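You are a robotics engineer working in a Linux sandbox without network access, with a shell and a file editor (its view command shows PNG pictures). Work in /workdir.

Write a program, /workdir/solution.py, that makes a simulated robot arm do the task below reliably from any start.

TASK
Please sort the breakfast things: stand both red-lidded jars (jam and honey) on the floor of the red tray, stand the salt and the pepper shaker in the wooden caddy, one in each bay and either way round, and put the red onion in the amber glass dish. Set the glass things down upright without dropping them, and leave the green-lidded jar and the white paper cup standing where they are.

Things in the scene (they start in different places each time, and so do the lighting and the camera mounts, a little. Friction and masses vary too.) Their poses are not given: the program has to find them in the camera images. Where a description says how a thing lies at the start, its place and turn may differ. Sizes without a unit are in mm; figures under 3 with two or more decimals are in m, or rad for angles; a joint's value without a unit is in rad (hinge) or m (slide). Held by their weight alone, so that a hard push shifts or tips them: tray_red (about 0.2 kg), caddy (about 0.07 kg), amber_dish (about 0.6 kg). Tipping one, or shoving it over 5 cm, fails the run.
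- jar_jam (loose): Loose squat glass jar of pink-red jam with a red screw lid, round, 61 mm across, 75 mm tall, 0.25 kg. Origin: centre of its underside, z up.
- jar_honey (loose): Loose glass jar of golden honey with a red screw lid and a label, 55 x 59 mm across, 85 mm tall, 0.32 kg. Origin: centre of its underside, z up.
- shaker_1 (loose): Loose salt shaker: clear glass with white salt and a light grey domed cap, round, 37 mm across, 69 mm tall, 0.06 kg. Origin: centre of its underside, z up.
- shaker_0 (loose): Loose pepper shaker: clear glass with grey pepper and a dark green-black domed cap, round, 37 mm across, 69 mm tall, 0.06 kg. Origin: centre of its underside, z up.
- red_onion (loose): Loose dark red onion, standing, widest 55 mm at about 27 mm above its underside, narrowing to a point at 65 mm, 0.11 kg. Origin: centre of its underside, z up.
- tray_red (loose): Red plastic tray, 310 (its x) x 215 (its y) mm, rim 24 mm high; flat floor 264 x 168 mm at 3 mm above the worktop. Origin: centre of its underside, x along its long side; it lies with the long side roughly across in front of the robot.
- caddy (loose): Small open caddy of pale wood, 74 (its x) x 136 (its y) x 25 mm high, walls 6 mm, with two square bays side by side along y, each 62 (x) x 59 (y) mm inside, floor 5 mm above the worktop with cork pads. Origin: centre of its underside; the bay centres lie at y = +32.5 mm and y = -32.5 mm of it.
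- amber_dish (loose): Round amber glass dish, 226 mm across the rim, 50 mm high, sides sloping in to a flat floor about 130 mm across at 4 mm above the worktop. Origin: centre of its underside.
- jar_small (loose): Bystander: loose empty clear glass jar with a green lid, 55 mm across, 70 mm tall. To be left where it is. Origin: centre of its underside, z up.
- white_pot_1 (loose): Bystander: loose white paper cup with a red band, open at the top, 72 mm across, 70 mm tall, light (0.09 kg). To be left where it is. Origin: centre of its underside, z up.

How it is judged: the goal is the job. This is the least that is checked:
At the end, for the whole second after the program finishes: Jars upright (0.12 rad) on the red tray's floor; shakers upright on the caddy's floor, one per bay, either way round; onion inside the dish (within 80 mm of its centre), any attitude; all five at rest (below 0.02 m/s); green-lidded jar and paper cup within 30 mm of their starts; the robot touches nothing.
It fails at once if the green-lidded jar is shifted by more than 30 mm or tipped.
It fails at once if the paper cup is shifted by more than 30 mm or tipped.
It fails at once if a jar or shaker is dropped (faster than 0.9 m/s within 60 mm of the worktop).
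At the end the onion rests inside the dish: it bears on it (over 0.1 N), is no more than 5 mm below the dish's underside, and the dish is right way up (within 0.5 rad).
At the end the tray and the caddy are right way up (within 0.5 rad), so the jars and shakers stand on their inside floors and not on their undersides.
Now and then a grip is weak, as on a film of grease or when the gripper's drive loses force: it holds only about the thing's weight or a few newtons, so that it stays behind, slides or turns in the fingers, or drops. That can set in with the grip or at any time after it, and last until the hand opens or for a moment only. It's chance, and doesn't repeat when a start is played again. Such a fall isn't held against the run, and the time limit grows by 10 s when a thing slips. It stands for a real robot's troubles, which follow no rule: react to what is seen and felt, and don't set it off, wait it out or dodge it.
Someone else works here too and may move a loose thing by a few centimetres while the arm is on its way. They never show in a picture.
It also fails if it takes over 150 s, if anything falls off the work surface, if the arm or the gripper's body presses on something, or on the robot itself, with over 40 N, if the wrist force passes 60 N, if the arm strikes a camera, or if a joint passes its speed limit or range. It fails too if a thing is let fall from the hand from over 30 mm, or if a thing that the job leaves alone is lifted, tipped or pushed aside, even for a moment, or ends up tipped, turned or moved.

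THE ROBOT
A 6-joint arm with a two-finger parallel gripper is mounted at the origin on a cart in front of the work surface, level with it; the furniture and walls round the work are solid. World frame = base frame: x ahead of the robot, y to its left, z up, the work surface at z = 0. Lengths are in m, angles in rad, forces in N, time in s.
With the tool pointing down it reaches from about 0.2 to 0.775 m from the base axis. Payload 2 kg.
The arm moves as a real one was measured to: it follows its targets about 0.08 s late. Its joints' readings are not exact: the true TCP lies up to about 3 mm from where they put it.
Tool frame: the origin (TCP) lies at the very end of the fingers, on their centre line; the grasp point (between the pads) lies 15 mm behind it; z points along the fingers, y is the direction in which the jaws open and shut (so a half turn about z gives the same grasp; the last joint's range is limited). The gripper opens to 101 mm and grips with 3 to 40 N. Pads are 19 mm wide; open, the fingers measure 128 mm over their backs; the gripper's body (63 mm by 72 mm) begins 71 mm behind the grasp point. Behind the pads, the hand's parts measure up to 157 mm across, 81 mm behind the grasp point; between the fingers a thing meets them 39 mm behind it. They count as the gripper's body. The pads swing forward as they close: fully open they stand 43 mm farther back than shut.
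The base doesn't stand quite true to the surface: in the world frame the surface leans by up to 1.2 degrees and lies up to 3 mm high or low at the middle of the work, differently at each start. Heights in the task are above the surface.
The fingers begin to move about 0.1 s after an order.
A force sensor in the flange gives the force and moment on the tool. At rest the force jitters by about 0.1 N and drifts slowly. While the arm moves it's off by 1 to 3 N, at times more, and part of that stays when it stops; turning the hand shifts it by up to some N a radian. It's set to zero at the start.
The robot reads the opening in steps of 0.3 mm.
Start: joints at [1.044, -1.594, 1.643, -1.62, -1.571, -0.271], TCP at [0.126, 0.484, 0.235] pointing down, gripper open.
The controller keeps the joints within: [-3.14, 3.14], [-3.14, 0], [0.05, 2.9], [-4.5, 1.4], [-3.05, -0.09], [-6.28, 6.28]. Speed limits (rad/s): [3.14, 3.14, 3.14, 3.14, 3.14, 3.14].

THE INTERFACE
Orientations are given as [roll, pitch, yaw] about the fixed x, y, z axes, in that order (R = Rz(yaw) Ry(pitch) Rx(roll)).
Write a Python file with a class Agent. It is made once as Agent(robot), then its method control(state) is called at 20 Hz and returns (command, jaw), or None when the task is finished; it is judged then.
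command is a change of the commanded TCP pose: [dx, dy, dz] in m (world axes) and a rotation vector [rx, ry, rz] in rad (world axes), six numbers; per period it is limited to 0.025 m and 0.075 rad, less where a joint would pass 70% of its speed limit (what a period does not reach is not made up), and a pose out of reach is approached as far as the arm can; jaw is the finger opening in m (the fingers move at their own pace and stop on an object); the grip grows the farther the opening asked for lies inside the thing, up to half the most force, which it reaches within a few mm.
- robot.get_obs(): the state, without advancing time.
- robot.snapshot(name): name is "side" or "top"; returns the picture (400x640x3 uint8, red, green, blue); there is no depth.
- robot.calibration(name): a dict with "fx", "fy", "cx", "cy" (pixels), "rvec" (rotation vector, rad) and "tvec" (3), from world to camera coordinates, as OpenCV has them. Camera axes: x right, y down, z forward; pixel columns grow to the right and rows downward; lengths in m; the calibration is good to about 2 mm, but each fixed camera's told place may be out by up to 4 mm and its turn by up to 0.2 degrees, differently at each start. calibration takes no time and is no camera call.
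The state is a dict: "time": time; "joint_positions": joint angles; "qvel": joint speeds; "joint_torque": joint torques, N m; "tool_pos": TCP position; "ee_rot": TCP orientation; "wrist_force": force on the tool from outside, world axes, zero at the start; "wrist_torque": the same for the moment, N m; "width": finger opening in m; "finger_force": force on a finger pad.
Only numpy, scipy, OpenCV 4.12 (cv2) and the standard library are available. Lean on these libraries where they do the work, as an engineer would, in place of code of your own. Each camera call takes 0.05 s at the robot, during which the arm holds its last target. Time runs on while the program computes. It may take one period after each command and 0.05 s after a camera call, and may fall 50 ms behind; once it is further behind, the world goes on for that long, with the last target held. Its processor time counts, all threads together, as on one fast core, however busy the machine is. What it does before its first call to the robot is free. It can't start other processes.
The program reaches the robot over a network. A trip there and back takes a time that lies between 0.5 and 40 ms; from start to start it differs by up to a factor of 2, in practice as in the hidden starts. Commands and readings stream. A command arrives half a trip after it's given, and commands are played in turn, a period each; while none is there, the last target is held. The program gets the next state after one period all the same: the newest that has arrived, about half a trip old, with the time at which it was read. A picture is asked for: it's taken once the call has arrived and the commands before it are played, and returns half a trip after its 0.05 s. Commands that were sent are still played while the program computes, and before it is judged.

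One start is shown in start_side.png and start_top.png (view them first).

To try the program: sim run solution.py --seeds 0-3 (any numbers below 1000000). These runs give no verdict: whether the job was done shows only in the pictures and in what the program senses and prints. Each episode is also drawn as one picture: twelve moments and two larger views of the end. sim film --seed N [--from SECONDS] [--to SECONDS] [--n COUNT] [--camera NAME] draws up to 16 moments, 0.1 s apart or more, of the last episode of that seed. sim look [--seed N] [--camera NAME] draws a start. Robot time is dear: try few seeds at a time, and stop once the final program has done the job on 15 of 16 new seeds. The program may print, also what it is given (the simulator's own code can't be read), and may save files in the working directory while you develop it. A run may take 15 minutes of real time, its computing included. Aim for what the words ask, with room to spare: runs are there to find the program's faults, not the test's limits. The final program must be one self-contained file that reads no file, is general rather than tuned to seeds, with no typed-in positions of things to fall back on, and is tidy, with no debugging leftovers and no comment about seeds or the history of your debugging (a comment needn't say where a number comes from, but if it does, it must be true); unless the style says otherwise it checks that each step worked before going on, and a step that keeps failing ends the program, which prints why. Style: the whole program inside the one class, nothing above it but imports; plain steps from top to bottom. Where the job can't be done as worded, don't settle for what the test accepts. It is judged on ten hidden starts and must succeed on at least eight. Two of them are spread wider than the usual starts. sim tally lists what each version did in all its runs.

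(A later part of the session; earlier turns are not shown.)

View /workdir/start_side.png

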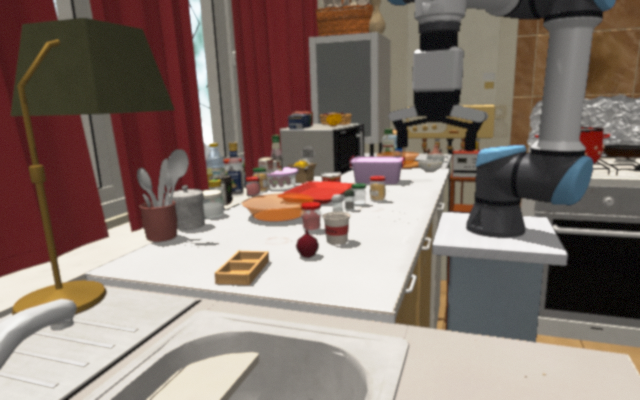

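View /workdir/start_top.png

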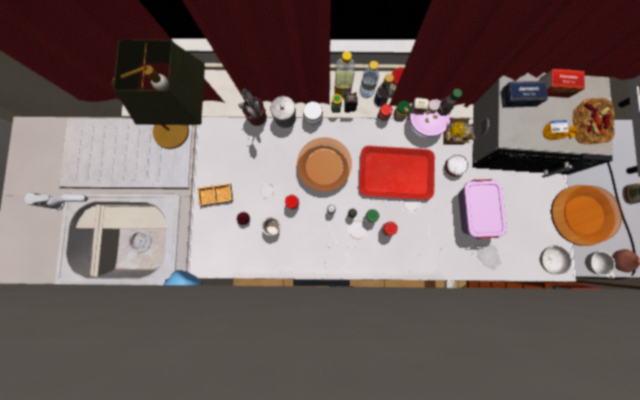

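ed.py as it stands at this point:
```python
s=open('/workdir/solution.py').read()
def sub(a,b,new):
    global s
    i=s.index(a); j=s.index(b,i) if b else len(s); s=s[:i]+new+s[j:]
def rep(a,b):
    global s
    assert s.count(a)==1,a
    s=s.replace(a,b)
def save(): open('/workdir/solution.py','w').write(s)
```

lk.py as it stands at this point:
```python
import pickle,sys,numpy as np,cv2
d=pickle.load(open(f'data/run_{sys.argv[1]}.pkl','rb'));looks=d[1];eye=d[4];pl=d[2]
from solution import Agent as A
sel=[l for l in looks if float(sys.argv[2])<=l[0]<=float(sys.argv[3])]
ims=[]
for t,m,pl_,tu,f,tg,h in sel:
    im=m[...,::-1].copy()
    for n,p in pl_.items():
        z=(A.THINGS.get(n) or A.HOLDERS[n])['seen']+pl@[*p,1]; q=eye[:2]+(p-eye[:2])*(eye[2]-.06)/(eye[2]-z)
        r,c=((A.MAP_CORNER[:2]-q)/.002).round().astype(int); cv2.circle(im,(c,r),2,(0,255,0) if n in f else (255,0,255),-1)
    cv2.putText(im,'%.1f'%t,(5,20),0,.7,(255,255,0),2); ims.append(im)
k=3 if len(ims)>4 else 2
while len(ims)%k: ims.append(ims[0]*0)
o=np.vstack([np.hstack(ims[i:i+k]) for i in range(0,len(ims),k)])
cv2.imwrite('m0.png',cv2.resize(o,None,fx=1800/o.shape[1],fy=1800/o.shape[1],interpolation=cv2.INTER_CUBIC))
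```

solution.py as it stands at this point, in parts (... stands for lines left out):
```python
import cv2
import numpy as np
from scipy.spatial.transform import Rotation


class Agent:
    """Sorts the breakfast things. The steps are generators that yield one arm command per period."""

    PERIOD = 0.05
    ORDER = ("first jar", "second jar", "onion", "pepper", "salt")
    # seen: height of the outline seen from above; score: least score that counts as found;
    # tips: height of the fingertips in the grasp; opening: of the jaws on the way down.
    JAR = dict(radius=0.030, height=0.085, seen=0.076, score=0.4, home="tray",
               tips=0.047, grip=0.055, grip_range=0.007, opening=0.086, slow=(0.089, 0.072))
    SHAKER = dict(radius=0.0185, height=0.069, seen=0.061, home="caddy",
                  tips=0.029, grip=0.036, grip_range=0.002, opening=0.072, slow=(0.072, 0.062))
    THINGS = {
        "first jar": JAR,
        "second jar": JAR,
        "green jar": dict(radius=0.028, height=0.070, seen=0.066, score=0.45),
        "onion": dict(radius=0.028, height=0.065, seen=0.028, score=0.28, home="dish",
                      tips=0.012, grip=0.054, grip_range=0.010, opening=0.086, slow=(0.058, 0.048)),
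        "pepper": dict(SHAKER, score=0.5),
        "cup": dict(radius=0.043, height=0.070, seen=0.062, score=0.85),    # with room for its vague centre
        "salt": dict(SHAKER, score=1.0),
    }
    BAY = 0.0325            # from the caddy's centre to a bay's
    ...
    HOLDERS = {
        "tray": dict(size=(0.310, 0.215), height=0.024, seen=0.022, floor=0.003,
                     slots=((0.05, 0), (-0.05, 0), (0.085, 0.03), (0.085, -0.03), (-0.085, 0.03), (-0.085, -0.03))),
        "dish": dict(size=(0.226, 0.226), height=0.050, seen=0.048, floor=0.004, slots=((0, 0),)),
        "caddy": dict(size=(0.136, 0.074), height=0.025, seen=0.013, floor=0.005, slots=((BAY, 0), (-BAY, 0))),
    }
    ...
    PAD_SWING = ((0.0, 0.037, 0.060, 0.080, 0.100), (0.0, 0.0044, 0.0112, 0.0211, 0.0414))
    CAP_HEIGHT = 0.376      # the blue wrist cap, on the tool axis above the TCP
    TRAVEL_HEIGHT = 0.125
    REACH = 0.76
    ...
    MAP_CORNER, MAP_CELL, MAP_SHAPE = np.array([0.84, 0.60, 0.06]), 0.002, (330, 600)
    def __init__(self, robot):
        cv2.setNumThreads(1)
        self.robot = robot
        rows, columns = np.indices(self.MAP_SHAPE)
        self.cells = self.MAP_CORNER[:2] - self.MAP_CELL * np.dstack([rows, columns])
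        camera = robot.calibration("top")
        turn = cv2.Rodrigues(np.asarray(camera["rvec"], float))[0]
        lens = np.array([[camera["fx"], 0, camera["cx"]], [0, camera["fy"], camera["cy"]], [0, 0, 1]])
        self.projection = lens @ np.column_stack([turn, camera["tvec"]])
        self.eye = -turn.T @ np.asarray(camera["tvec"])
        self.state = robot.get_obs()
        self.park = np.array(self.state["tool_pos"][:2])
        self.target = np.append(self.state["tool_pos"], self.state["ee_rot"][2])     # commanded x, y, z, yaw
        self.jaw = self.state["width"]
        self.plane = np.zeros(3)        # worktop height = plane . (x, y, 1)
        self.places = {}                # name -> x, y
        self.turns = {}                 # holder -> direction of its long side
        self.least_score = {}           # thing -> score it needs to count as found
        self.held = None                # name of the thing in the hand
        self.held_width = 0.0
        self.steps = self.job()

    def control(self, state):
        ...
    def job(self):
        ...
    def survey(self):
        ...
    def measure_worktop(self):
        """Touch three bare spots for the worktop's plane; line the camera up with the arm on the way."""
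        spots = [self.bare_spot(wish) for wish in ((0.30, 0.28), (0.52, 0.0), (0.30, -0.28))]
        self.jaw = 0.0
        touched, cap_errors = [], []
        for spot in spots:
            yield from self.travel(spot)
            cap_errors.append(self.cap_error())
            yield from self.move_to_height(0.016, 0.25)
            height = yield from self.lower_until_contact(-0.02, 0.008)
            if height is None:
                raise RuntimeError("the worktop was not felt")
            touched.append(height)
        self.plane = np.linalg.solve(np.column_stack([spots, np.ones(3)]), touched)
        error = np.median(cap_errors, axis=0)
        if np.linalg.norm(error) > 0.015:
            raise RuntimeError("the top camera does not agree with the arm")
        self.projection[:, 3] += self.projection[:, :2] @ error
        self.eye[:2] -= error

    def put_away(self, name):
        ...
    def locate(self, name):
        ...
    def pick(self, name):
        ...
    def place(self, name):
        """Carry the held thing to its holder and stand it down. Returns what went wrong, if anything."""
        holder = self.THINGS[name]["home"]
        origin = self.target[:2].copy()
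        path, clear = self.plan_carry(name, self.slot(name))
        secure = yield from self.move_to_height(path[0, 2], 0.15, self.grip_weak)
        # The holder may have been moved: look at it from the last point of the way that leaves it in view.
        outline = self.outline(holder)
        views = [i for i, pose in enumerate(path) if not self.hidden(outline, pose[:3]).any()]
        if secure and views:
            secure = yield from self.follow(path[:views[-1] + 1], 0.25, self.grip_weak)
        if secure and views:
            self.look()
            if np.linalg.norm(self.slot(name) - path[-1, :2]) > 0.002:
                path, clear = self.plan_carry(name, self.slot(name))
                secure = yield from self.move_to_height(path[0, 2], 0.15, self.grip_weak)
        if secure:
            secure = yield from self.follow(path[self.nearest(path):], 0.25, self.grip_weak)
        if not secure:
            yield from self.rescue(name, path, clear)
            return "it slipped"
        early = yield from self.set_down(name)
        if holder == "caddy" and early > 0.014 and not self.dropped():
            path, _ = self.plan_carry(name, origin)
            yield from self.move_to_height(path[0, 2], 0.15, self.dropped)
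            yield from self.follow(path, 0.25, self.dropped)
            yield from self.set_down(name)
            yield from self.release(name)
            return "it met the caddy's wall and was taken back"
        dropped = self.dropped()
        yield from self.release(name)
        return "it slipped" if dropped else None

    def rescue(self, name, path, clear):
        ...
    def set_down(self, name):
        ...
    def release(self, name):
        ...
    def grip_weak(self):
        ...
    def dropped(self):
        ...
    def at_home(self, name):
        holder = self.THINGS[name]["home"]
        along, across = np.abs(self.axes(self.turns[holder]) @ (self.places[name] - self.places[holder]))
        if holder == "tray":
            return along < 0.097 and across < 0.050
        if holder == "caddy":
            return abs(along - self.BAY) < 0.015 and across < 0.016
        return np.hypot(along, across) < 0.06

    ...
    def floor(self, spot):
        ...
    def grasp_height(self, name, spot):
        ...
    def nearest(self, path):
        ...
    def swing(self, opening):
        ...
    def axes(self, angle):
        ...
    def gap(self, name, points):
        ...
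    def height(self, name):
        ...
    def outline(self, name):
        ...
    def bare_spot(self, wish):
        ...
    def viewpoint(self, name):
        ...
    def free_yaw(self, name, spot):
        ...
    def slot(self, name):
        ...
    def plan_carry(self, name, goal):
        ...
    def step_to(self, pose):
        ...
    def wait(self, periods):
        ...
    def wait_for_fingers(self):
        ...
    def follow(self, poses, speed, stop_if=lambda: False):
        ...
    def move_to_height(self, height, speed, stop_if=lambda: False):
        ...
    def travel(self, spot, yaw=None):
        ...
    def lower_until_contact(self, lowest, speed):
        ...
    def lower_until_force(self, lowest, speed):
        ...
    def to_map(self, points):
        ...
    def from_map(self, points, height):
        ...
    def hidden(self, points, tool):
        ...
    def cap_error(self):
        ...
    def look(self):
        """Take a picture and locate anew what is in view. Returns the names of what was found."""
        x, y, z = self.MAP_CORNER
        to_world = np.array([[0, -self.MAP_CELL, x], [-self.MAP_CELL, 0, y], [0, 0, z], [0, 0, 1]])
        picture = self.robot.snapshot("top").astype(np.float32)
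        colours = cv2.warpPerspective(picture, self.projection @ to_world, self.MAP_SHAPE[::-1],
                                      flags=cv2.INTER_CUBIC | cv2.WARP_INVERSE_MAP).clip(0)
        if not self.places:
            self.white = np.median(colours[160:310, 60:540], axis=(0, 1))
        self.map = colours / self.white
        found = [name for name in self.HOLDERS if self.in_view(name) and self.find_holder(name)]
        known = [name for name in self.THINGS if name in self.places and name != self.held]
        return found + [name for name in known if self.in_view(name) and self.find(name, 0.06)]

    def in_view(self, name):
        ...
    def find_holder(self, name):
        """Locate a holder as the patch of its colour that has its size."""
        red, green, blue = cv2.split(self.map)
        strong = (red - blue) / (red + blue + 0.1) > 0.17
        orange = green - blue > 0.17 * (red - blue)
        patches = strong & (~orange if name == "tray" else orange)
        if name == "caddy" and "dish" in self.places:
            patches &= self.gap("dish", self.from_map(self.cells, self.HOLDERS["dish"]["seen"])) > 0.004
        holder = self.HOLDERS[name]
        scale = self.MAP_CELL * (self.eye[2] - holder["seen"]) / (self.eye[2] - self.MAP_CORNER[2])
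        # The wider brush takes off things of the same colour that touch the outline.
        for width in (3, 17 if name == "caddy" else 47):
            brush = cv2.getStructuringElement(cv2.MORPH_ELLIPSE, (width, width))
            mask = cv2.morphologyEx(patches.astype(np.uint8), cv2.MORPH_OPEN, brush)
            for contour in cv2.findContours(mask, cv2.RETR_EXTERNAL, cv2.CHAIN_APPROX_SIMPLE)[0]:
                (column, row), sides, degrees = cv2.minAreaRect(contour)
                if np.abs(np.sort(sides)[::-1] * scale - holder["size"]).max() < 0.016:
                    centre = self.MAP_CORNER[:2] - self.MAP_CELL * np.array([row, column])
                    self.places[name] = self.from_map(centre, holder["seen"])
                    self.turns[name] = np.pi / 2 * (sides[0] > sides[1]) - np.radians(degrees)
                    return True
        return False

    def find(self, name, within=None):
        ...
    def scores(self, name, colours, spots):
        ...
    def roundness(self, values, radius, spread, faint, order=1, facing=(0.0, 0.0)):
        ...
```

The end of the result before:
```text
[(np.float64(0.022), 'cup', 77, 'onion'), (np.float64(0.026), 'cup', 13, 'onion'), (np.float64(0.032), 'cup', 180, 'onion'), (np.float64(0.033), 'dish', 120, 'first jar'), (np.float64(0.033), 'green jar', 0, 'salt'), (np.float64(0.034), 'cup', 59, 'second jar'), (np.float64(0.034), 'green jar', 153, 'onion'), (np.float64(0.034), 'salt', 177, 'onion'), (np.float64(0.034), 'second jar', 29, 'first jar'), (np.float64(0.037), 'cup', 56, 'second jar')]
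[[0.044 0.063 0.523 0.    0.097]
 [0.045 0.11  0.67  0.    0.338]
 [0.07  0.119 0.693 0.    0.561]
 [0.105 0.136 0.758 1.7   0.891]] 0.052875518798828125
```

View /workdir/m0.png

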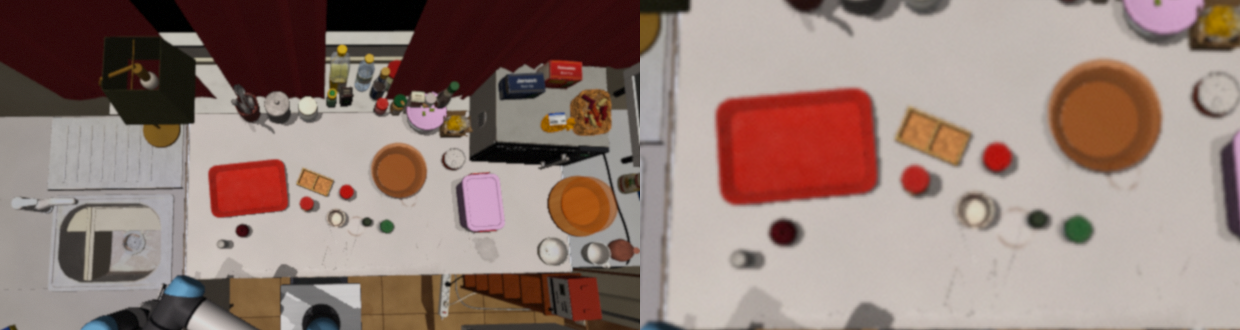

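```bash
cd /workdir; python3 - <<'E'
from ed import *
rep('''np.abs(np.sort(sides)[::-1] * scale - holder["size"]).max() < 0.016''','''np.allclose(np.sort(sides)[::-1] * scale, holder["size"], rtol=0.04, atol=0.011)''')
save()
E
cat > inj.py <<'E'


Dev = Agent
class Agent(Dev):
    done=set()
    def once(s,k):
        if k in s.done: return False
        s.done.add(k); s.say('INJECT',k); return True
    def pick(s,name):
        y=s.free_yaw(name,s.places[name]); ax=s.axes(y)
        if name=='first jar' and s.once('jaw-axis offset'): s.places[name]=s.places[name]+.024*ax[1]
        elif name=='second jar' and s.once('pad offset'): s.places[name]=s.places[name]+.024*ax[0]
        s.t0=None
        return (yield from super().pick(name))
    def slot(s,name):
        p=super().slot(name)
        if name=='pepper' and 'wall' not in s.done: p=p+.019*s.axes(s.turns['caddy'])[1]
        return p
    def set_down(s,name):
        if name=='pepper': s.once('wall')
        return (yield from super().set_down(name))
    def control(s,st):
        if s.held=='onion' and s.gap('dish',s.target[:2])<0.0 and s.once('weak over rim'): st=dict(st,finger_force=5.)
        if s.held=='salt' and np.linalg.norm(s.target[:2]-s.places['salt'])>.06 and s.once('drop'): s.k=3
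        out=super().control(st)
        if getattr(s,'k',0)>0: s.k-=1; out=(out[0],.05)
        return out
E
cat solution.py devtail.py inj.py > dev2.py; sim run dev2.py --seeds 12-13
```

```text
seed 12: stopped at 160.01 s: out of time (160.01 s, 0.57 s of it while the program computed)
  peaks (forces smoothed over 0.04 s; joint_speed as a share of its limit): {'wrist_N': 18.12, 'joint_speed': 0.53}
  printed:
    20.6 INJECT jaw-axis offset
    23.8 pick first jar a finger met something on the way down w 86.1 f 0.0
    first jar: a finger met something on the way down
    25.3   moved first jar [24. -2.] hand [-0.1   0.07]
    29.1 pick first jar None w 56.8 f 17.9
    37.8 down first jar from 0.114 1.4 f 21
    40.7 INJECT pad offset
    45.1 pick second jar the fingers did not close on it w 79.0 f 0.0
    second jar: the fingers did not close on it
    46.6   moved second jar [ -0. -25.] hand [-0.08 -0.07]
    50.4 pick second jar None w 55.9 f 18.0
    55.5 down second jar from 0.087 1.3 f 22
    63.0 pick onion None w 52.5 f 16.2
    64.4 INJECT weak over rim
    64.5 RESCUE onion at 29 z 0.076 w 52.3 f 5.0
    70.0 down onion from 0.075 0.7 f 21
    onion: it slipped
    76.1 pick onion None w 53.1 f 17.4
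    81.8 down onion from 0.077 7.9 f 26
    89.0 pick pepper None w 36.1 f 17.3
    92.7 INJECT wall
    94.4 down pepper from 0.069 21.5 f 19
    101.0 down pepper from 0.073 0.3 f 19
    pepper: it met the caddy's wall and was taken back
    106.7 pick pepper None w 36.1 f 17.2
    113.5 down pepper from 0.069 1.5 f 19
    120.3 pick salt None w 36.1 f 17.9
    121.5 INJECT drop
    121.7 RESCUE salt at 36 z 0.070 w 40.0 f 0.0
    122.0 down salt from 0.070 0.0 f 0
    122.0 DROPPED salt [0.535 0.35  0.07  1.29 ]
    salt: it slipped
    124.1   moved salt [-13. -10.] hand [-0.14  0.01]
    127.7 pick salt None w 37.2 f 13.6
    127.9 RESCUE salt at 0 z 0.038 w 32.9 f 12.8
    128.0 down salt from 0.038 0.0 f 3
    128.0 DROPPED salt [0.522 0.34  0.036 1.3  ]
    salt: it slipped
    136.5 pick salt None w 34.6 f 14.2
    141.2 down salt from 0.070 -0.2 f 15
    143.2   moved salt [27. 35.] hand [-0.12  0.02]
    147.5 pick salt a finger met something on the way down w 72.1 f 1.2
    salt: a finger met something on the way down
    153.0 pick salt a finger met something on the way down w 72.1 f 1.2
    salt: a finger met something on the way down
    158.5 pick salt a finger met something on the way down w 72.1 f 1.0
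    salt: a finger met something on the way down
seed 13: ran (148.85 s, 1.05 s of it while the program computed)
  peaks (forces smoothed over 0.04 s; joint_speed as a share of its limit): {'wrist_N': 46.7, 'joint_speed': 0.54}; upsets: ['jar_jam was moved 32 mm at 12.3 s']
  printed:
    18.4   moved first jar [-17. -28.] hand [-0.07 -0.08]
    18.4 INJECT jaw-axis offset
    21.6 pick first jar a finger met something on the way down w 86.1 f 0.0
    first jar: a finger met something on the way down
    23.1   moved first jar [23. -6.] hand [-0.09 -0.07]
    26.9 pick first jar None w 56.5 f 18.0
    32.7 down first jar from 0.079 1.5 f 22
    37.2 INJECT pad offset
    41.7 pick second jar the fingers did not close on it w 79.0 f 0.0
    second jar: the fingers did not close on it
    43.2   moved second jar [-16. -19.] hand [-0.08  0.05]
    46.8 pick second jar None w 57.7 f 18.1
    55.5 down second jar from 0.105 1.7 f 22
    62.8 pick onion None w 52.8 f 18.0
    64.0 INJECT weak over rim
    64.1 RESCUE onion at 26 z 0.073 w 52.8 f 5.0
    69.7 down onion from 0.073 0.5 f 21
    onion: it slipped
    75.6 pick onion None w 52.3 f 18.3
    82.2 down onion from 0.072 0.9 f 21
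    89.4 pick pepper None w 36.1 f 18.0
    91.2 INJECT wall
    93.0 down pepper from 0.073 20.7 f 19
    98.2 down pepper from 0.073 0.3 f 19
    pepper: it met the caddy's wall and was taken back
    103.8 pick pepper None w 36.1 f 18.0
    108.9 down pepper from 0.073 0.7 f 19
    115.7 pick salt None w 36.1 f 17.7
    117.0 INJECT drop
    117.2 RESCUE salt at 18 z 0.072 w 39.2 f 0.0
    117.6 down salt from 0.072 0.0 f 0
    117.6 DROPPED salt [ 0.462  0.166  0.065 -0.395]
    salt: it slipped
    119.6   moved salt [20. 53.] hand [-0.07  0.08]
    123.4 pick salt the fingers did not close on it w 59.9 f 0.0
    salt: the fingers did not close on it
    128.9 pick salt the fingers did not close on it w 59.9 f 0.1
    salt: the fingers did not close on it
    134.5 pick salt the fingers did not close on it w 59.9 f 0.1
    salt: the fingers did not close on it
    140.0 pick salt the fingers did not close on it w 59.9 f 0.2
    salt: the fingers did not close on it
    141.6   moved salt [ -7. -20.] hand [-0.09  0.06]
    145.7 pick salt the fingers did not close on it w 59.9 f 4.6
    salt: the fingers did not close on it
    147.3   moved salt [ 5. 15.] hand [-0.1   0.03]
    Stopped: the salt is still not in the caddy after six tries
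    147.3 END plane [-9.1  6.3  5.3]
    key 0.0227
seed 12 drawn, picture: /workdir/pics/film_17_12.png
seed 13 drawn, picture: /workdir/pics/film_17_13.png
2 run
```

```bash
cd /workdir; python3 lk.py 0.0227 116 135; sim film --seed 13 --from 116.8 --to 118.3 --n 16; sim film --seed 12 --from 121 --to 144 --n 16 --camera side;  python3 - <<'E'
import pickle
L=pickle.load(open('data/run_0.0227.pkl','rb'))[0]
print([(round(s['time'],2),s['wrist_force'].round(0),round(s['tool_pos'][2],3)) for s,*_ in L if abs(s['wrist_force'][2])>28])
E
```

View /workdir/m0.png

View /workdir/pics/film_17_12.png

```text
picture: /workdir/pics/part_0_13.png
picture: /workdir/pics/part_1_12.png
[(4.53, array([-9., -7., 29.]), np.float64(0.005)), (16.11, array([-7., 11., 35.]), np.float64(0.001)), (145.04, array([ 9., 15., 38.]), np.float64(0.029)), (145.09, array([ 9., 16., 44.]), np.float64(0.031)), (145.14, array([ 9., 16., 44.]), np.float64(0.031)), (145.19, array([ 9., 16., 44.]), np.float64(0.031)), (145.24, array([ 9., 16., 44.]), np.float64(0.031)), (145.29, array([ 9., 16., 44.]), np.float64(0.031)), (145.34, array([ 9., 16., 44.]), np.float64(0.031)), (145.39, array([ 9., 16., 44.]), np.float64(0.031)), (145.44, array([ 5.,  5., 31.]), np.float64(0.031))]
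```

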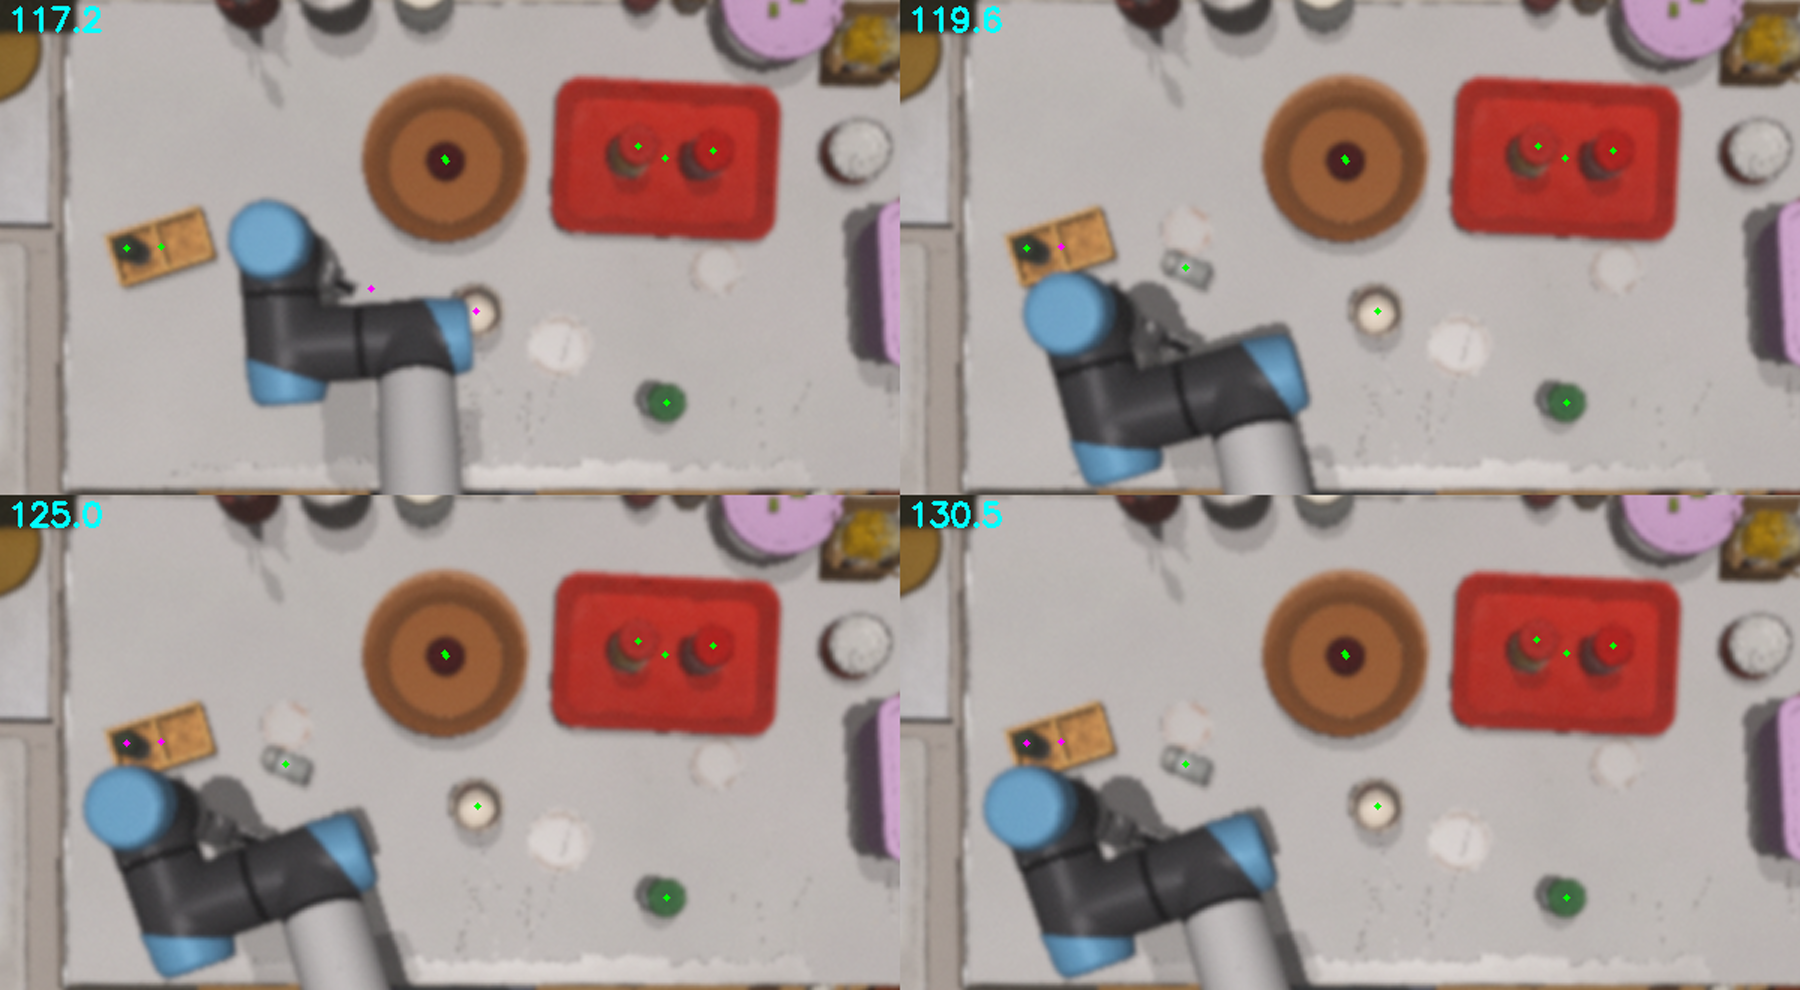

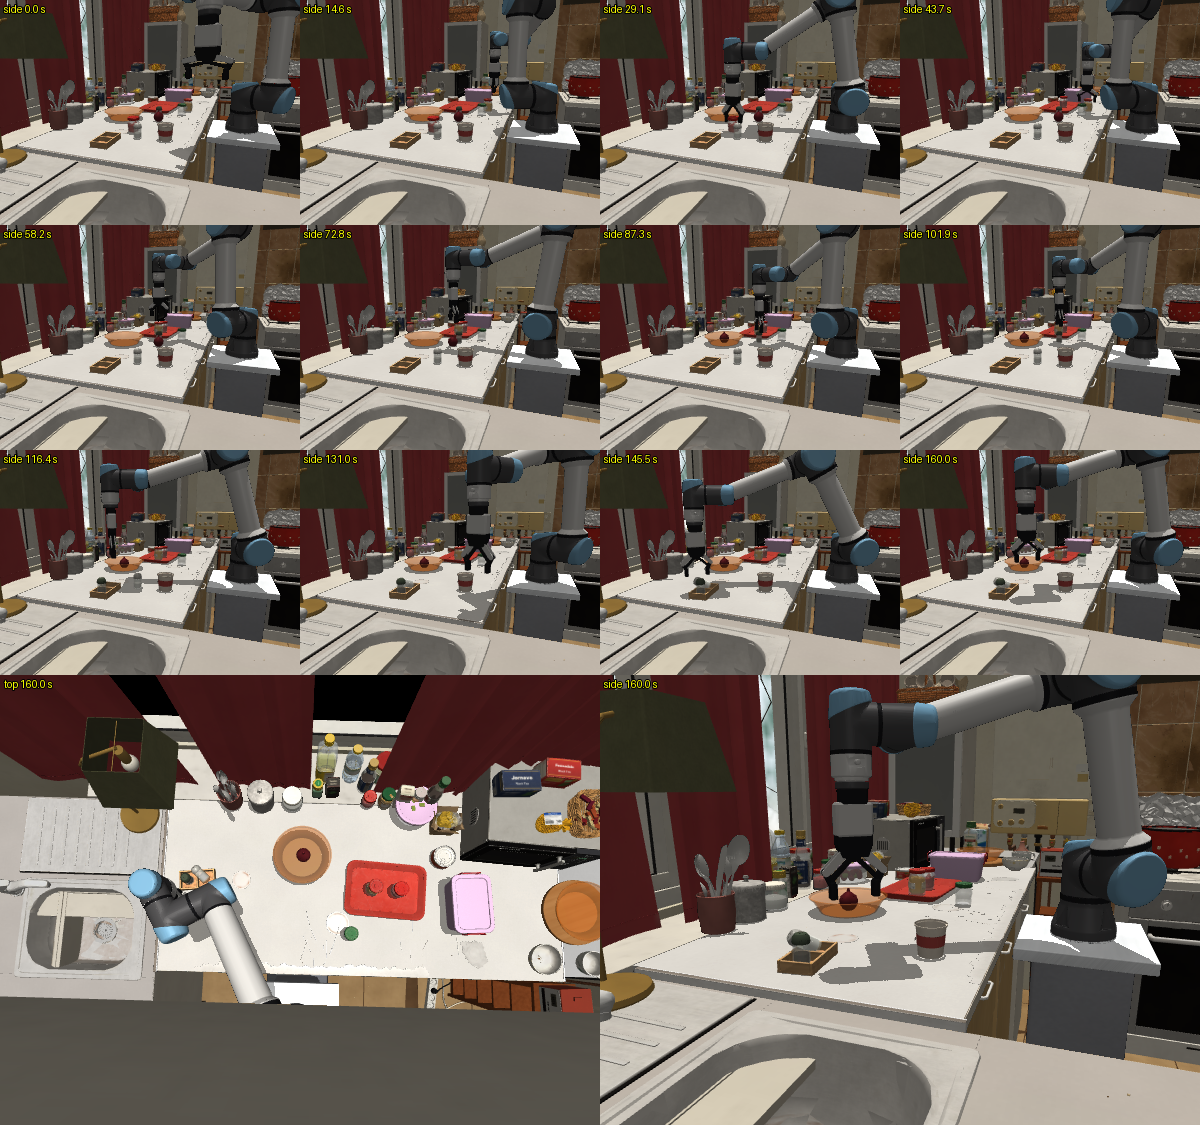

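```bash
cd /workdir; python3 - <<'E'
from ed import *
sub('    # seen: height','    THINGS = {','''    # seen: height of the outline that the top camera sees; score: what a fair sighting scores at least;
    # tips: height of the fingertips in the grasp; grip, grip_range: the opening that a good grasp reads;
    # opening: of the jaws on the way down; slow: heights between which a fingertip could land on its top.
    JAR = dict(radius=0.030, height=0.085, seen=0.076, score=0.4, home="tray", carry_speed=0.25,
               tips=0.047, grip=0.055, grip_range=0.007, opening=0.086, slow=(0.089, 0.072))
    SHAKER = dict(radius=0.0185, height=0.069, seen=0.061, home="caddy", carry_speed=0.16,
                  tips=0.029, grip=0.036, grip_range=0.002, opening=0.072, slow=(0.072, 0.062))
''')
rep('score=0.28, home="dish",','score=0.28, home="dish", carry_speed=0.25,')
rep('''        holder = self.THINGS[name]["home"]
        origin''','''        holder, speed = self.THINGS[name]["home"], self.THINGS[name]["carry_speed"]
        origin''')
rep('path[:views[-1] + 1], 0.25','path[:views[-1] + 1], speed')
rep('path[self.nearest(path):], 0.25','path[self.nearest(path):], speed')
rep('self.follow(path, 0.25, self.dropped)','self.follow(path, speed, self.dropped)')
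rep('lower_until_contact(-0.02, 0.008)','lower_until_contact(-0.02, 0.0065)')
rep('''        self.least_score = {}''','''        self.white = None               # the worktop's colour in this light
        self.map = None                 # the last picture, as shares of that colour
        self.least_score = {}''')
rep('''        if not self.places:
            self.white''','''        if self.white is None:
            self.white''')
save()
E
cat solution.py; awk 'length>120' solution.py
```

```text
import cv2
import numpy as np
from scipy.spatial.transform import Rotation


class Agent:
    """Sorts the breakfast things. The steps are generators that yield one arm command per period."""

    PERIOD = 0.05
    ORDER = ("first jar", "second jar", "onion", "pepper", "salt")
    # seen: height of the outline that the top camera sees; score: what a fair sighting scores at least;
    # tips: height of the fingertips in the grasp; grip, grip_range: the opening that a good grasp reads;
    # opening: of the jaws on the way down; slow: heights between which a fingertip could land on its top.
    JAR = dict(radius=0.030, height=0.085, seen=0.076, score=0.4, home="tray", carry_speed=0.25,
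               tips=0.047, grip=0.055, grip_range=0.007, opening=0.086, slow=(0.089, 0.072))
    SHAKER = dict(radius=0.0185, height=0.069, seen=0.061, home="caddy", carry_speed=0.16,
                  tips=0.029, grip=0.036, grip_range=0.002, opening=0.072, slow=(0.072, 0.062))
    THINGS = {
        "first jar": JAR,
        "second jar": JAR,
        "green jar": dict(radius=0.028, height=0.070, seen=0.066, score=0.45),
        "onion": dict(radius=0.028, height=0.065, seen=0.028, score=0.28, home="dish", carry_speed=0.25,
                      tips=0.012, grip=0.054, grip_range=0.010, opening=0.086, slow=(0.058, 0.048)),
        "pepper": dict(SHAKER, score=0.5),
        "cup": dict(radius=0.043, height=0.070, seen=0.062, score=0.85),    # with room for its vague centre
        "salt": dict(SHAKER, score=1.0),
    }
    BAY = 0.0325            # from the caddy's centre to a bay's
    # slots: places to stand a thing, along and across the holder from its centre.
    HOLDERS = {
        "tray": dict(size=(0.310, 0.215), height=0.024, seen=0.022, floor=0.003,
                     slots=((0.05, 0), (-0.05, 0), (0.085, 0.03), (0.085, -0.03), (-0.085, 0.03), (-0.085, -0.03))),
        "dish": dict(size=(0.226, 0.226), height=0.050, seen=0.048, floor=0.004, slots=((0, 0),)),
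        "caddy": dict(size=(0.136, 0.074), height=0.025, seen=0.013, floor=0.005, slots=((BAY, 0), (-BAY, 0))),
    }
    # How far the fingertips stand behind the TCP at each opening, measured by touching the worktop.
    PAD_SWING = ((0.0, 0.037, 0.060, 0.080, 0.100), (0.0, 0.0044, 0.0112, 0.0211, 0.0414))
    CAP_HEIGHT = 0.376      # the blue wrist cap, on the tool axis above the TCP
    TRAVEL_HEIGHT = 0.125
    REACH = 0.76
    # The top picture is redrawn as a map of a level plane: far left corner, cell size, rows and columns.
    MAP_CORNER, MAP_CELL, MAP_SHAPE = np.array([0.84, 0.60, 0.06]), 0.002, (330, 600)

    def __init__(self, robot):
        cv2.setNumThreads(1)
        self.robot = robot
        rows, columns = np.indices(self.MAP_SHAPE)
        self.cells = self.MAP_CORNER[:2] - self.MAP_CELL * np.dstack([rows, columns])
        camera = robot.calibration("top")
        turn = cv2.Rodrigues(np.asarray(camera["rvec"], float))[0]
        lens = np.array([[camera["fx"], 0, camera["cx"]], [0, camera["fy"], camera["cy"]], [0, 0, 1]])
        self.projection = lens @ np.column_stack([turn, camera["tvec"]])
        self.eye = -turn.T @ np.asarray(camera["tvec"])
        self.state = robot.get_obs()
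        self.park = np.array(self.state["tool_pos"][:2])
        self.target = np.append(self.state["tool_pos"], self.state["ee_rot"][2])     # commanded x, y, z, yaw
        self.jaw = self.state["width"]
        self.plane = np.zeros(3)        # worktop height = plane . (x, y, 1)
        self.places = {}                # name -> x, y
        self.turns = {}                 # holder -> direction of its long side
        self.white = None               # the worktop's colour in this light
        self.map = None                 # the last picture, as shares of that colour
        self.least_score = {}           # thing -> score it needs to count as found
        self.held = None                # name of the thing in the hand
        self.held_width = 0.0
        self.steps = self.job()

    def control(self, state):
        self.state = state
        try:
            return next(self.steps), self.jaw
        except StopIteration:
            return None
        except RuntimeError as reason:
            print(f"Stopped: {reason}")
            return None

    # ---------------------------------------------------------------- the job

    def job(self):
        self.survey()
        yield from self.measure_worktop()
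        to_do = self.ORDER
        for _ in range(3):
            for name in to_do:
                yield from self.put_away(name)
            yield from self.travel(self.park)
            found = self.look()
            to_do = [name for name in self.ORDER if name not in found or not self.at_home(name)]
            if not to_do:
                print("Done: all five things are in their places.")
                return
        raise RuntimeError(f"not in place at the last look: {', '.join(to_do)}")

    def survey(self):
        """Find everything, with the arm at its start, clear of the worktop."""
        self.look()
        for name in self.HOLDERS:
            if name not in self.places:
                raise RuntimeError(f"the {name} is not to be seen")
        for name, thing in self.THINGS.items():
            self.least_score[name] = 0.6 * thing["score"]
            score = self.find(name)
            if not score:
                raise RuntimeError(f"the {name} is not to be seen")
            self.least_score[name] = min(thing["score"], 0.75 * score)      # less in poor light

    def measure_worktop(self):
        """Touch three bare spots for the worktop's plane; line the camera up with the arm on the way."""
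        spots = [self.bare_spot(wish) for wish in ((0.30, 0.28), (0.52, 0.0), (0.30, -0.28))]
        self.jaw = 0.0
        touched, cap_errors = [], []
        for spot in spots:
            yield from self.travel(spot)
            cap_errors.append(self.cap_error())
            yield from self.move_to_height(0.016, 0.25)
            height = yield from self.lower_until_contact(-0.02, 0.0065)
            if height is None:
                raise RuntimeError("the worktop was not felt")
            touched.append(height)
        self.plane = np.linalg.solve(np.column_stack([spots, np.ones(3)]), touched)
        error = np.median(cap_errors, axis=0)
        if np.linalg.norm(error) > 0.015:
            raise RuntimeError("the top camera does not agree with the arm")
        self.projection[:, 3] += self.projection[:, :2] @ error
        self.eye[:2] -= error

    def put_away(self, name):
        yield from self.locate(name)
        for _ in range(6):
            if self.at_home(name):
                return
            trouble = yield from self.pick(name)
            if not trouble:
                trouble = yield from self.place(name)
            if trouble:
                print(f"{name}: {trouble}")
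            yield from self.locate(name)
        if not self.at_home(name):
            raise RuntimeError(f"the {name} is still not in the {self.THINGS[name]['home']} after six tries")

    def locate(self, name):
        """Look at a thing from close by, or failing that with the arm out of the way."""
        yaw = None if self.at_home(name) else self.free_yaw(name, self.places[name])
        yield from self.travel(self.viewpoint(name), yaw)
        if name in self.look():
            return
        yield from self.travel(self.park)
        if name not in self.look() and not self.find(name, 0.12) and not self.find(name):
            raise RuntimeError(f"the {name} is not to be seen standing anywhere")

    def pick(self, name):
        """Take a thing from above. Returns what went wrong, if anything."""
        thing, spot = self.THINGS[name], self.places[name]
        self.jaw = thing["opening"]
        yield from self.travel(spot, self.free_yaw(name, spot))
        # Slowly while the fingertips pass the thing's top, in case it has been moved since the look.
        open_level = self.floor(spot) - self.swing(thing["opening"])
        yield from self.move_to_height(open_level + thing["slow"][0], 0.2)
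        blocked = yield from self.lower_until_contact(open_level + thing["slow"][1], 0.014)
        if blocked is None:
            blocked = yield from self.lower_until_contact(self.grasp_height(name, spot), 0.04)
        if blocked is not None:
            return "a finger met something on the way down"
        self.jaw = thing["grip"] - 0.015
        yield from self.wait_for_fingers()
        if abs(self.state["width"] - thing["grip"]) > thing["grip_range"]:
            yield from self.release(name)
            return "the fingers did not close on it"
        self.held, self.held_width = name, self.state["width"]
        return None

    def place(self, name):
        """Carry the held thing to its holder and stand it down. Returns what went wrong, if anything."""
        holder, speed = self.THINGS[name]["home"], self.THINGS[name]["carry_speed"]
        origin = self.target[:2].copy()
        path, clear = self.plan_carry(name, self.slot(name))
        secure = yield from self.move_to_height(path[0, 2], 0.15, self.grip_weak)
        # The holder may have been moved: look at it from the last point of the way that leaves it in view.
        outline = self.outline(holder)
        views = [i for i, pose in enumerate(path) if not self.hidden(outline, pose[:3]).any()]
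        if secure and views:
            secure = yield from self.follow(path[:views[-1] + 1], speed, self.grip_weak)
        if secure and views:
            self.look()
            if np.linalg.norm(self.slot(name) - path[-1, :2]) > 0.002:
                path, clear = self.plan_carry(name, self.slot(name))
                secure = yield from self.move_to_height(path[0, 2], 0.15, self.grip_weak)
        if secure:
            secure = yield from self.follow(path[self.nearest(path):], speed, self.grip_weak)
        if not secure:
            yield from self.rescue(name, path, clear)
            return "it slipped"
        early = yield from self.set_down(name)
        if holder == "caddy" and early > 0.014 and not self.dropped():
            path, _ = self.plan_carry(name, origin)
            yield from self.move_to_height(path[0, 2], 0.15, self.dropped)
            yield from self.follow(path, speed, self.dropped)
            yield from self.set_down(name)
            yield from self.release(name)
            return "it met the caddy's wall and was taken back"
        dropped = self.dropped()
        yield from self.release(name)
        return "it slipped" if dropped else None

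    def rescue(self, name, path, clear):
        """The grip is failing: stand the thing down at the nearest clear point of the way."""
        here = self.nearest(path)
        stops = np.flatnonzero(clear)
        stop = stops[np.argmin(np.abs(stops - here))]
        if stop != here:
            way = 1 if stop > here else -1
            yield from self.follow(path[np.arange(here, stop + way, way)], 0.15, self.dropped)
        yield from self.set_down(name)
        yield from self.release(name)

    def set_down(self, name):
        """Lower the held thing until it stands. Returns how much earlier than expected it touched."""
        expected = self.grasp_height(name, self.target[:2])
        contact = yield from self.lower_until_contact(expected + 0.005, 0.02)
        if contact is None:
            contact = yield from self.lower_until_contact(expected - 0.004, 0.007)
        return 0.0 if contact is None else contact - expected

    def release(self, name):
        self.held = None
        self.places[name] = self.target[:2].copy()
        self.jaw = self.THINGS[name]["grip"] + 0.024
        yield from self.wait_for_fingers()

    def grip_weak(self):
        return self.state["finger_force"] < 13 or self.state["width"] < self.held_width - 0.005

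    def dropped(self):
        return self.held is not None and self.state["width"] < self.jaw + 0.003

    def at_home(self, name):
        holder = self.THINGS[name]["home"]
        along, across = np.abs(self.axes(self.turns[holder]) @ (self.places[name] - self.places[holder]))
        if holder == "tray":
            return along < 0.097 and across < 0.050
        if holder == "caddy":
            return abs(along - self.BAY) < 0.015 and across < 0.016
        return np.hypot(along, across) < 0.06

    # ---------------------------------------------------------------- choosing places and ways

    def floor(self, spot):
        """Height of what a thing stands on at this spot: the worktop or a holder's floor."""
        floors = [holder["floor"] for name, holder in self.HOLDERS.items() if self.gap(name, spot) < 0]
        return self.plane @ np.append(spot, 1.0) + max(floors, default=0.0)

    def grasp_height(self, name, spot):
        thing = self.THINGS[name]
        return self.floor(spot) + thing["tips"] - self.swing(thing["grip"])

    def nearest(self, path):
        return np.argmin(np.linalg.norm(path[:, :2] - self.target[:2], axis=1))

    def swing(self, opening):
        return np.interp(opening, *self.PAD_SWING)

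    def axes(self, angle):
        """Rows: the level unit vector at this angle, and the one to its left."""
        return np.array([[np.cos(angle), np.sin(angle)], [-np.sin(angle), np.cos(angle)]])

    def gap(self, name, points):
        """Distance from the points to the outline of a thing or holder, negative inside."""
        offsets = points - self.places[name]
        if name in self.THINGS:
            return np.linalg.norm(offsets, axis=-1) - self.THINGS[name]["radius"]
        half = np.array(self.HOLDERS[name]["size"]) / 2
        if name == "dish":
            return np.linalg.norm(offsets, axis=-1) - half[0]
        beyond = np.abs(offsets @ self.axes(self.turns[name]).T) - half
        return np.linalg.norm(beyond.clip(0), axis=-1) + beyond.max(axis=-1).clip(None, 0)

    def height(self, name):
        return (self.THINGS.get(name) or self.HOLDERS[name])["height"]

    def outline(self, name):
        """Points of the map that must be in view for a thing or holder to be located."""
        cells = self.cells[::5, ::5].reshape(-1, 2)
        seen = (self.THINGS.get(name) or self.HOLDERS[name])["seen"]
        spots = self.from_map(cells, seen)
        return cells[self.gap(name, spots) < 0.015]

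    def bare_spot(self, wish):
        """A spot of bare worktop near the wished one, keeping above all to its x."""
        cells = self.cells[::5, ::5].reshape(-1, 2)
        reach = np.linalg.norm(cells, axis=1)
        cells = cells[(cells[:, 0] > 0.24) & (np.abs(cells[:, 1]) < 0.4) & (reach > 0.3) & (reach < 0.72)]
        cells = cells[np.min([self.gap(name, cells) for name in self.places], axis=0) > 0.065]
        return cells[np.argmin(np.linalg.norm((cells - wish) * [2.5, 1], axis=1))]

    def viewpoint(self, name):
        """The nearest place to a thing from which the arm does not hide it."""
        spots = np.array([reach * self.axes(angle)[0] for reach in np.arange(0.28, 0.63, 0.02)
< truncated lines 299-328 >
...r != name], axis=0)
        return slots[np.argmax(room.clip(None, self.THINGS[name]["radius"] + 0.025))]

    def plan_carry(self, name, goal):
        """Poses from here to the goal, and at which of them the thing could be stood down.

        The way bends round tall things where it can, so that the thing is carried low.
        """
        thing = self.THINGS[name]
        start = self.target[:2]
        bends = self.cells[::20, ::20].reshape(-1, 2)
        bends = bends[(bends[:, 0] > 0.26) & (np.abs(bends[:, 1]) < 0.45)]
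        bends = np.vstack([(start + goal) / 2, bends])[:, None]
        share = np.linspace(0, 1, 41)[:, None]
        curves = (1 - share) ** 2 * start + 2 * share * (1 - share) * bends + share ** 2 * goal
        yaws = self.target[3] + share[:, 0] * (self.free_yaw(name, goal) - self.target[3])
        fingers = np.column_stack([-np.sin(yaws), np.cos(yaws)]) * (thing["grip"] / 2 + 0.005)
        below = np.zeros(curves.shape[:2])
        for other in self.places:
            if other != name:
                room = np.min([self.gap(other, curves) - thing["radius"],
                               self.gap(other, curves + fingers) - 0.012,
                               self.gap(other, curves - fingers) - 0.012], axis=0)
                below = np.maximum(below, (room < 0.015) * self.height(other))
        lengths = np.linalg.norm(np.diff(curves, axis=1), axis=2).sum(axis=1)
        reach = np.linalg.norm(curves[:, 1:-1], axis=2)
        unreachable = (reach.min(axis=1) < 0.28) | (reach.max(axis=1) > 0.775)
        best = np.argmin(lengths * (1 + 20 * below.mean(axis=1)) + 6 * below.max(axis=1) + 10 * unreachable)
        lift = max(below[best].max() + 0.02, 0.042) + thing["tips"] - self.swing(thing["grip"])
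        heights = curves[best] @ self.plane[:2] + self.plane[2] + lift
        clear = below[best] == 0
        clear[0] |= np.linalg.norm(start - self.places[name]) < 0.002
        clear[-1] = True
        return np.column_stack([curves[best], heights, yaws]), clear

    # ---------------------------------------------------------------- moving

    def step_to(self, pose):
        change = pose - self.target
        self.target = np.array(pose)
        return np.array([*change[:3], 0.0, 0.0, change[3]])

    def wait(self, periods):
        for _ in range(periods):
            yield np.zeros(6)

    def wait_for_fingers(self):
        yield from self.wait(5)
        for _ in range(25):
            before = self.state["width"]
            yield from self.wait(2)
            if abs(self.state["width"] - before) < 0.0004:
                return

    def follow(self, poses, speed, stop_if=lambda: False):
        """Run smoothly through the poses and settle. Returns False if stopped on the way."""
        poses = np.vstack([self.target, poses])
        legs = np.diff(poses, axis=0)
        durations = np.maximum(np.linalg.norm(legs[:, :3], axis=1) / speed, np.abs(legs[:, 3]) / 1.3)
        times = np.append(0.0, np.cumsum(durations))
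        pace = np.convolve(np.ones(int(times[-1] / self.PERIOD) + 1), np.hanning(9)[1:-1])
        for moment in np.cumsum(np.append(pace, [0, 0])) / pace.sum() * times[-1]:
            if stop_if():
                return False
            yield self.step_to([np.interp(moment, times, column) for column in poses.T])
        return True

    def move_to_height(self, height, speed, stop_if=lambda: False):
        return (yield from self.follow([*self.target[:2], height, self.target[3]], speed, stop_if))

    def travel(self, spot, yaw=None):
        """Rise above everything with the empty hand, and swing round the base to above a spot."""
        if self.target[2] < self.TRAVEL_HEIGHT - 0.002:
            yield from self.move_to_height(self.TRAVEL_HEIGHT, 0.25)
        ends = [(np.hypot(*end[:2]), np.arctan2(end[1], end[0])) for end in (self.target, spot)]
        reach, angle = np.linspace(*ends, 20).T
        heights = np.linspace(self.target[2], self.TRAVEL_HEIGHT, 20)
        yaws = np.linspace(self.target[3], self.target[3] if yaw is None else yaw, 20)
        yield from self.follow(np.column_stack([reach * np.cos(angle), reach * np.sin(angle), heights, yaws]), 0.42)
        yield from self.wait(2)
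        if np.linalg.norm(self.state["tool_pos"] - self.target[:3]) > 0.004:
            raise RuntimeError("the arm did not get to where it was sent")

    def lower_until_contact(self, lowest, speed):
        """Go straight down. Returns the TCP's height at a contact, or None without one.

        The force reading wanders while the arm moves, so a contact counts only if it is felt again.
        """
        while True:
            contact = yield from self.lower_until_force(lowest, speed)
            if contact is None:
                return None
            contact = yield from self.lower_until_force(contact - 0.002, 0.005)
            if contact is not None:
                return contact

    def lower_until_force(self, lowest, speed):
        forces = [self.state["wrist_force"][2]]
        heights = np.append(np.arange(self.target[2], lowest, -speed * self.PERIOD)[1:], [lowest] * 3)
        for height in np.minimum(heights, self.target[2]):
            if self.dropped():
                break
            yield self.step_to([*self.target[:2], height, self.target[3]])
            forces.append(self.state["wrist_force"][2])
            if forces[-1] - np.median(forces[-12:-1]) > 3.0:
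                contact = self.state["tool_pos"][2]
                yield self.step_to([*self.target[:2], contact + 0.0004, self.target[3]])
                yield from self.wait(4)
                return contact
        return None

    # ---------------------------------------------------------------- seeing

    def to_map(self, points):
        """Where points in space appear on the map."""
        scale = (self.eye[2] - self.MAP_CORNER[2]) / (self.eye[2] - points[..., 2:])
        return self.eye[:2] + (points[..., :2] - self.eye[:2]) * scale

    def from_map(self, points, height):
        """The x, y of what appears at these points of the map and lies at this height above the worktop."""
        level = points @ self.plane[:2] + self.plane[2] + height
        scale = (self.eye[2] - level) / (self.eye[2] - self.MAP_CORNER[2])
        return self.eye[:2] + (points - self.eye[:2]) * np.expand_dims(scale, -1)

    def hidden(self, points, tool):
        """Which points of the map the arm covers with its tool pointing down at this position."""
        ahead, left = self.axes(np.arctan2(tool[1], tool[0]) - np.arcsin(0.133 / np.hypot(*tool[:2])))
        wrist = tool[:2] - 0.1 * ahead
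        joints = self.to_map(np.array([
            [*tool[:2], tool[2] + 0.06], [*tool[:2], tool[2] + 0.34], [*wrist, tool[2] + 0.34],
            [*(wrist + 0.025 * left), tool[2] + 0.34], [*(wrist - 0.14 * left), tool[2] + 0.34],
            [*(wrist - 0.13 * left - 0.3 * ahead), 0.58]]))
        starts, links = joints[:-1], np.diff(joints, axis=0)
        offsets = points[..., None, :] - starts
        along = ((offsets * links).sum(axis=-1) / ((links ** 2).sum(axis=-1) + 1e-9)).clip(0, 1)
        return np.linalg.norm(offsets - along[..., None] * links, axis=-1).min(axis=-1) < 0.066

    def cap_error(self):
        """How far, in x and y, the top camera sees the wrist cap from where the joints put it."""
        picture = self.robot.snapshot("top") / self.white
        blue = (picture[..., 2] - picture[..., 0] > 0.23).astype(np.uint8)
        _, _, stats, centres = cv2.connectedComponentsWithStats(blue)
        centres = centres[stats[:, cv2.CC_STAT_AREA] > 200]
        cap = self.state["tool_pos"] + [0, 0, self.CAP_HEIGHT]
        to_pixels = self.projection @ np.array([[1, 0, 0], [0, 1, 0], [0, 0, cap[2]], [0, 0, 1]])
        errors = cv2.perspectiveTransform(centres[None], np.linalg.inv(to_pixels))[0] - cap[:2]
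        return errors[np.argmin(np.linalg.norm(errors, axis=1))]

    def look(self):
        """Take a picture and locate anew what is in view. Returns the names of what was found."""
        x, y, z = self.MAP_CORNER
        to_world = np.array([[0, -self.MAP_CELL, x], [-self.MAP_CELL, 0, y], [0, 0, z], [0, 0, 1]])
        picture = self.robot.snapshot("top").astype(np.float32)
        colours = cv2.warpPerspective(picture, self.projection @ to_world, self.MAP_SHAPE[::-1],
                                      flags=cv2.INTER_CUBIC | cv2.WARP_INVERSE_MAP).clip(0)
        if self.white is None:
            self.white = np.median(colours[160:310, 60:540], axis=(0, 1))
        self.map = colours / self.white
        found = [name for name in self.HOLDERS if self.in_view(name) and self.find_holder(name)]
        known = [name for name in self.THINGS if name in self.places and name != self.held]
        return found + [name for name in known if self.in_view(name) and self.find(name, 0.06)]

    def in_view(self, name):
        return name not in self.places or not self.hidden(self.outline(name), self.target[:3]).any()

    def find_holder(self, name):
        """Locate a holder as the patch of its colour that has its size."""
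        red, green, blue = cv2.split(self.map)
        strong = (red - blue) / (red + blue + 0.1) > 0.17
        orange = green - blue > 0.17 * (red - blue)
        patches = strong & (~orange if name == "tray" else orange)
        if name == "caddy" and "dish" in self.places:
            patches &= self.gap("dish", self.from_map(self.cells, self.HOLDERS["dish"]["seen"])) > 0.004
        holder = self.HOLDERS[name]
        scale = self.MAP_CELL * (self.eye[2] - holder["seen"]) / (self.eye[2] - self.MAP_CORNER[2])
        # The wider brush takes off things of the same colour that touch the outline.
        for width in (3, 17 if name == "caddy" else 47):
            brush = cv2.getStructuringElement(cv2.MORPH_ELLIPSE, (width, width))
            mask = cv2.morphologyEx(patches.astype(np.uint8), cv2.MORPH_OPEN, brush)
            for contour in cv2.findContours(mask, cv2.RETR_EXTERNAL, cv2.CHAIN_APPROX_SIMPLE)[0]:
                (column, row), sides, degrees = cv2.minAreaRect(contour)
                if np.allclose(np.sort(sides)[::-1] * scale, holder["size"], rtol=0.04, atol=0.011):
                    centre = self.MAP_CORNER[:2] - self.MAP_CELL * np.array([row, column])
                    self.places[name] = self.from_map(centre, holder["seen"])
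                    self.turns[name] = np.pi / 2 * (sides[0] > sides[1]) - np.radians(degrees)
                    return True
        return False

    def find(self, name, within=None):
        """Locate a round thing near its last place, or anywhere in reach. Returns its score, 0 if not found."""
        thing = self.THINGS[name]
        window = np.s_[:, :]
        if within:
            seen_at = self.to_map(np.append(self.places[name], thing["seen"]))
            row, column = ((self.MAP_CORNER[:2] - seen_at) / self.MAP_CELL).astype(int)
            window = np.s_[max(row - 55, 0):row + 55, max(column - 55, 0):column + 55]
        spots = self.from_map(self.cells[window], thing["seen"])
        allowed = (np.linalg.norm(spots, axis=2) < 0.78) & (spots[..., 0] > 0.2) & (np.abs(spots[..., 1]) < 0.52)
        if within:
            allowed &= np.linalg.norm(spots - self.places[name], axis=2) < within
        for other in self.places:
            if other != name and (other in self.THINGS or not within):
                allowed &= self.gap(other, spots) > 0.8 * thing["radius"]
        scores = self.scores(name, self.map[window], spots) * allowed
        best = np.unravel_index(np.argmax(scores), scores.shape)
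        in_caddy = self.gap("caddy", spots[best]) < 0       # where the contrast is lower
        if scores[best] < self.least_score[name] * (0.7 if in_caddy else 1.0):
            return 0.0
        weights = (scores - 0.9 * scores[best]).clip(0) * (np.linalg.norm(spots - spots[best], axis=2) < 0.01)
        self.places[name] = np.tensordot(weights, spots) / weights.sum()
        return scores[best]

    def scores(self, name, colours, spots):
        """How much each cell of the map looks like the centre of this thing, standing."""
        red, green, blue = cv2.split(colours)
        light = np.log(colours.mean(axis=2) + 0.1)
        warmth = (red - blue) / (red + blue + 0.01)
        redness = (red - green - np.abs(green - blue)) / (red + green + 0.1)
        greenness = (green - (red + blue) / 2) / (green + 0.1)
        grey = cv2.blur(warmth, (7, 7)) < 0.2
        if name == "green jar":
            return self.roundness(greenness, 0.027, 0.002, 0.04)
        if name == "pepper":
            return grey * self.roundness(2 * greenness - light / 2, 0.017, 0.002, 0.1)
        if name == "salt":      # a bright dome with a darker edge
            return grey * (self.roundness(light, 0.009, 0.002, 0.015) - self.roundness(light, 0.02, 0.0015, 0.015) / 2
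                           + self.roundness(light, 0.015, 0.005, 0.015, order=2))
        if name == "cup":       # light and dark rings round a cream inside
            cream = cv2.blur(warmth.clip(0, 0.1), (25, 25)).clip(0, 0.07)
            return 5 * cream + sum(self.roundness(light, 0.030, 0.005, 0.02, order) for order in (2, 4))
        # The onion's red is duller and bluer than a lid's.
        purple = np.tanh(cv2.blur(blue - green - 0.12 * (red - green - 0.24), (13, 13)) / 0.015)
        if name == "onion":
            dark = (1 - np.maximum(red, green)).clip(0, 1)
            return self.roundness((redness + 0.3) * dark, 0.026, 0.002, 0.06) * (0.8 + 0.2 * purple)
        # On the red tray a lid's edge shows only towards the camera, against the jar's own side.
        whole = self.roundness(redness, 0.027, 0.002, 0.06) * (0.8 - 0.2 * purple)
        half = self.roundness(redness, 0.026, 0.002, 0.03, facing=self.eye[:2] - spots.mean(axis=(0, 1)))
        to_tray = self.gap("tray", spots)
        return whole * (to_tray > 0.015) + 0.9 * half * (to_tray < -0.04)

    def roundness(self, values, radius, spread, faint, order=1, facing=(0.0, 0.0)):
        """How well the gradients on a ring round each cell point at that cell, from -1 to 1.

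        Gradients weaker than faint count less. With an even order, outward ones count as inward.
        Given a direction as facing, only the half of the ring on that side is used.
        """
        slope = (cv2.Sobel(values, cv2.CV_32F, 1, 0) + 1j * cv2.Sobel(values, cv2.CV_32F, 0, 1)) / 8
        slope = (slope / np.hypot(np.abs(slope), faint)) ** order
        down, right = np.mgrid[-24:25, -24:25] * self.MAP_CELL
        ring = np.exp(-((np.hypot(down, right) - radius) / spread) ** 2 / 2)
        ring *= down * facing[0] + right * facing[1] <= 0
        ring = ring / ring.sum() * np.exp(1j * order * np.arctan2(-down, -right))
        return cv2.filter2D(slope.real.copy(), -1, ring.real) + cv2.filter2D(slope.imag.copy(), -1, ring.imag)
```

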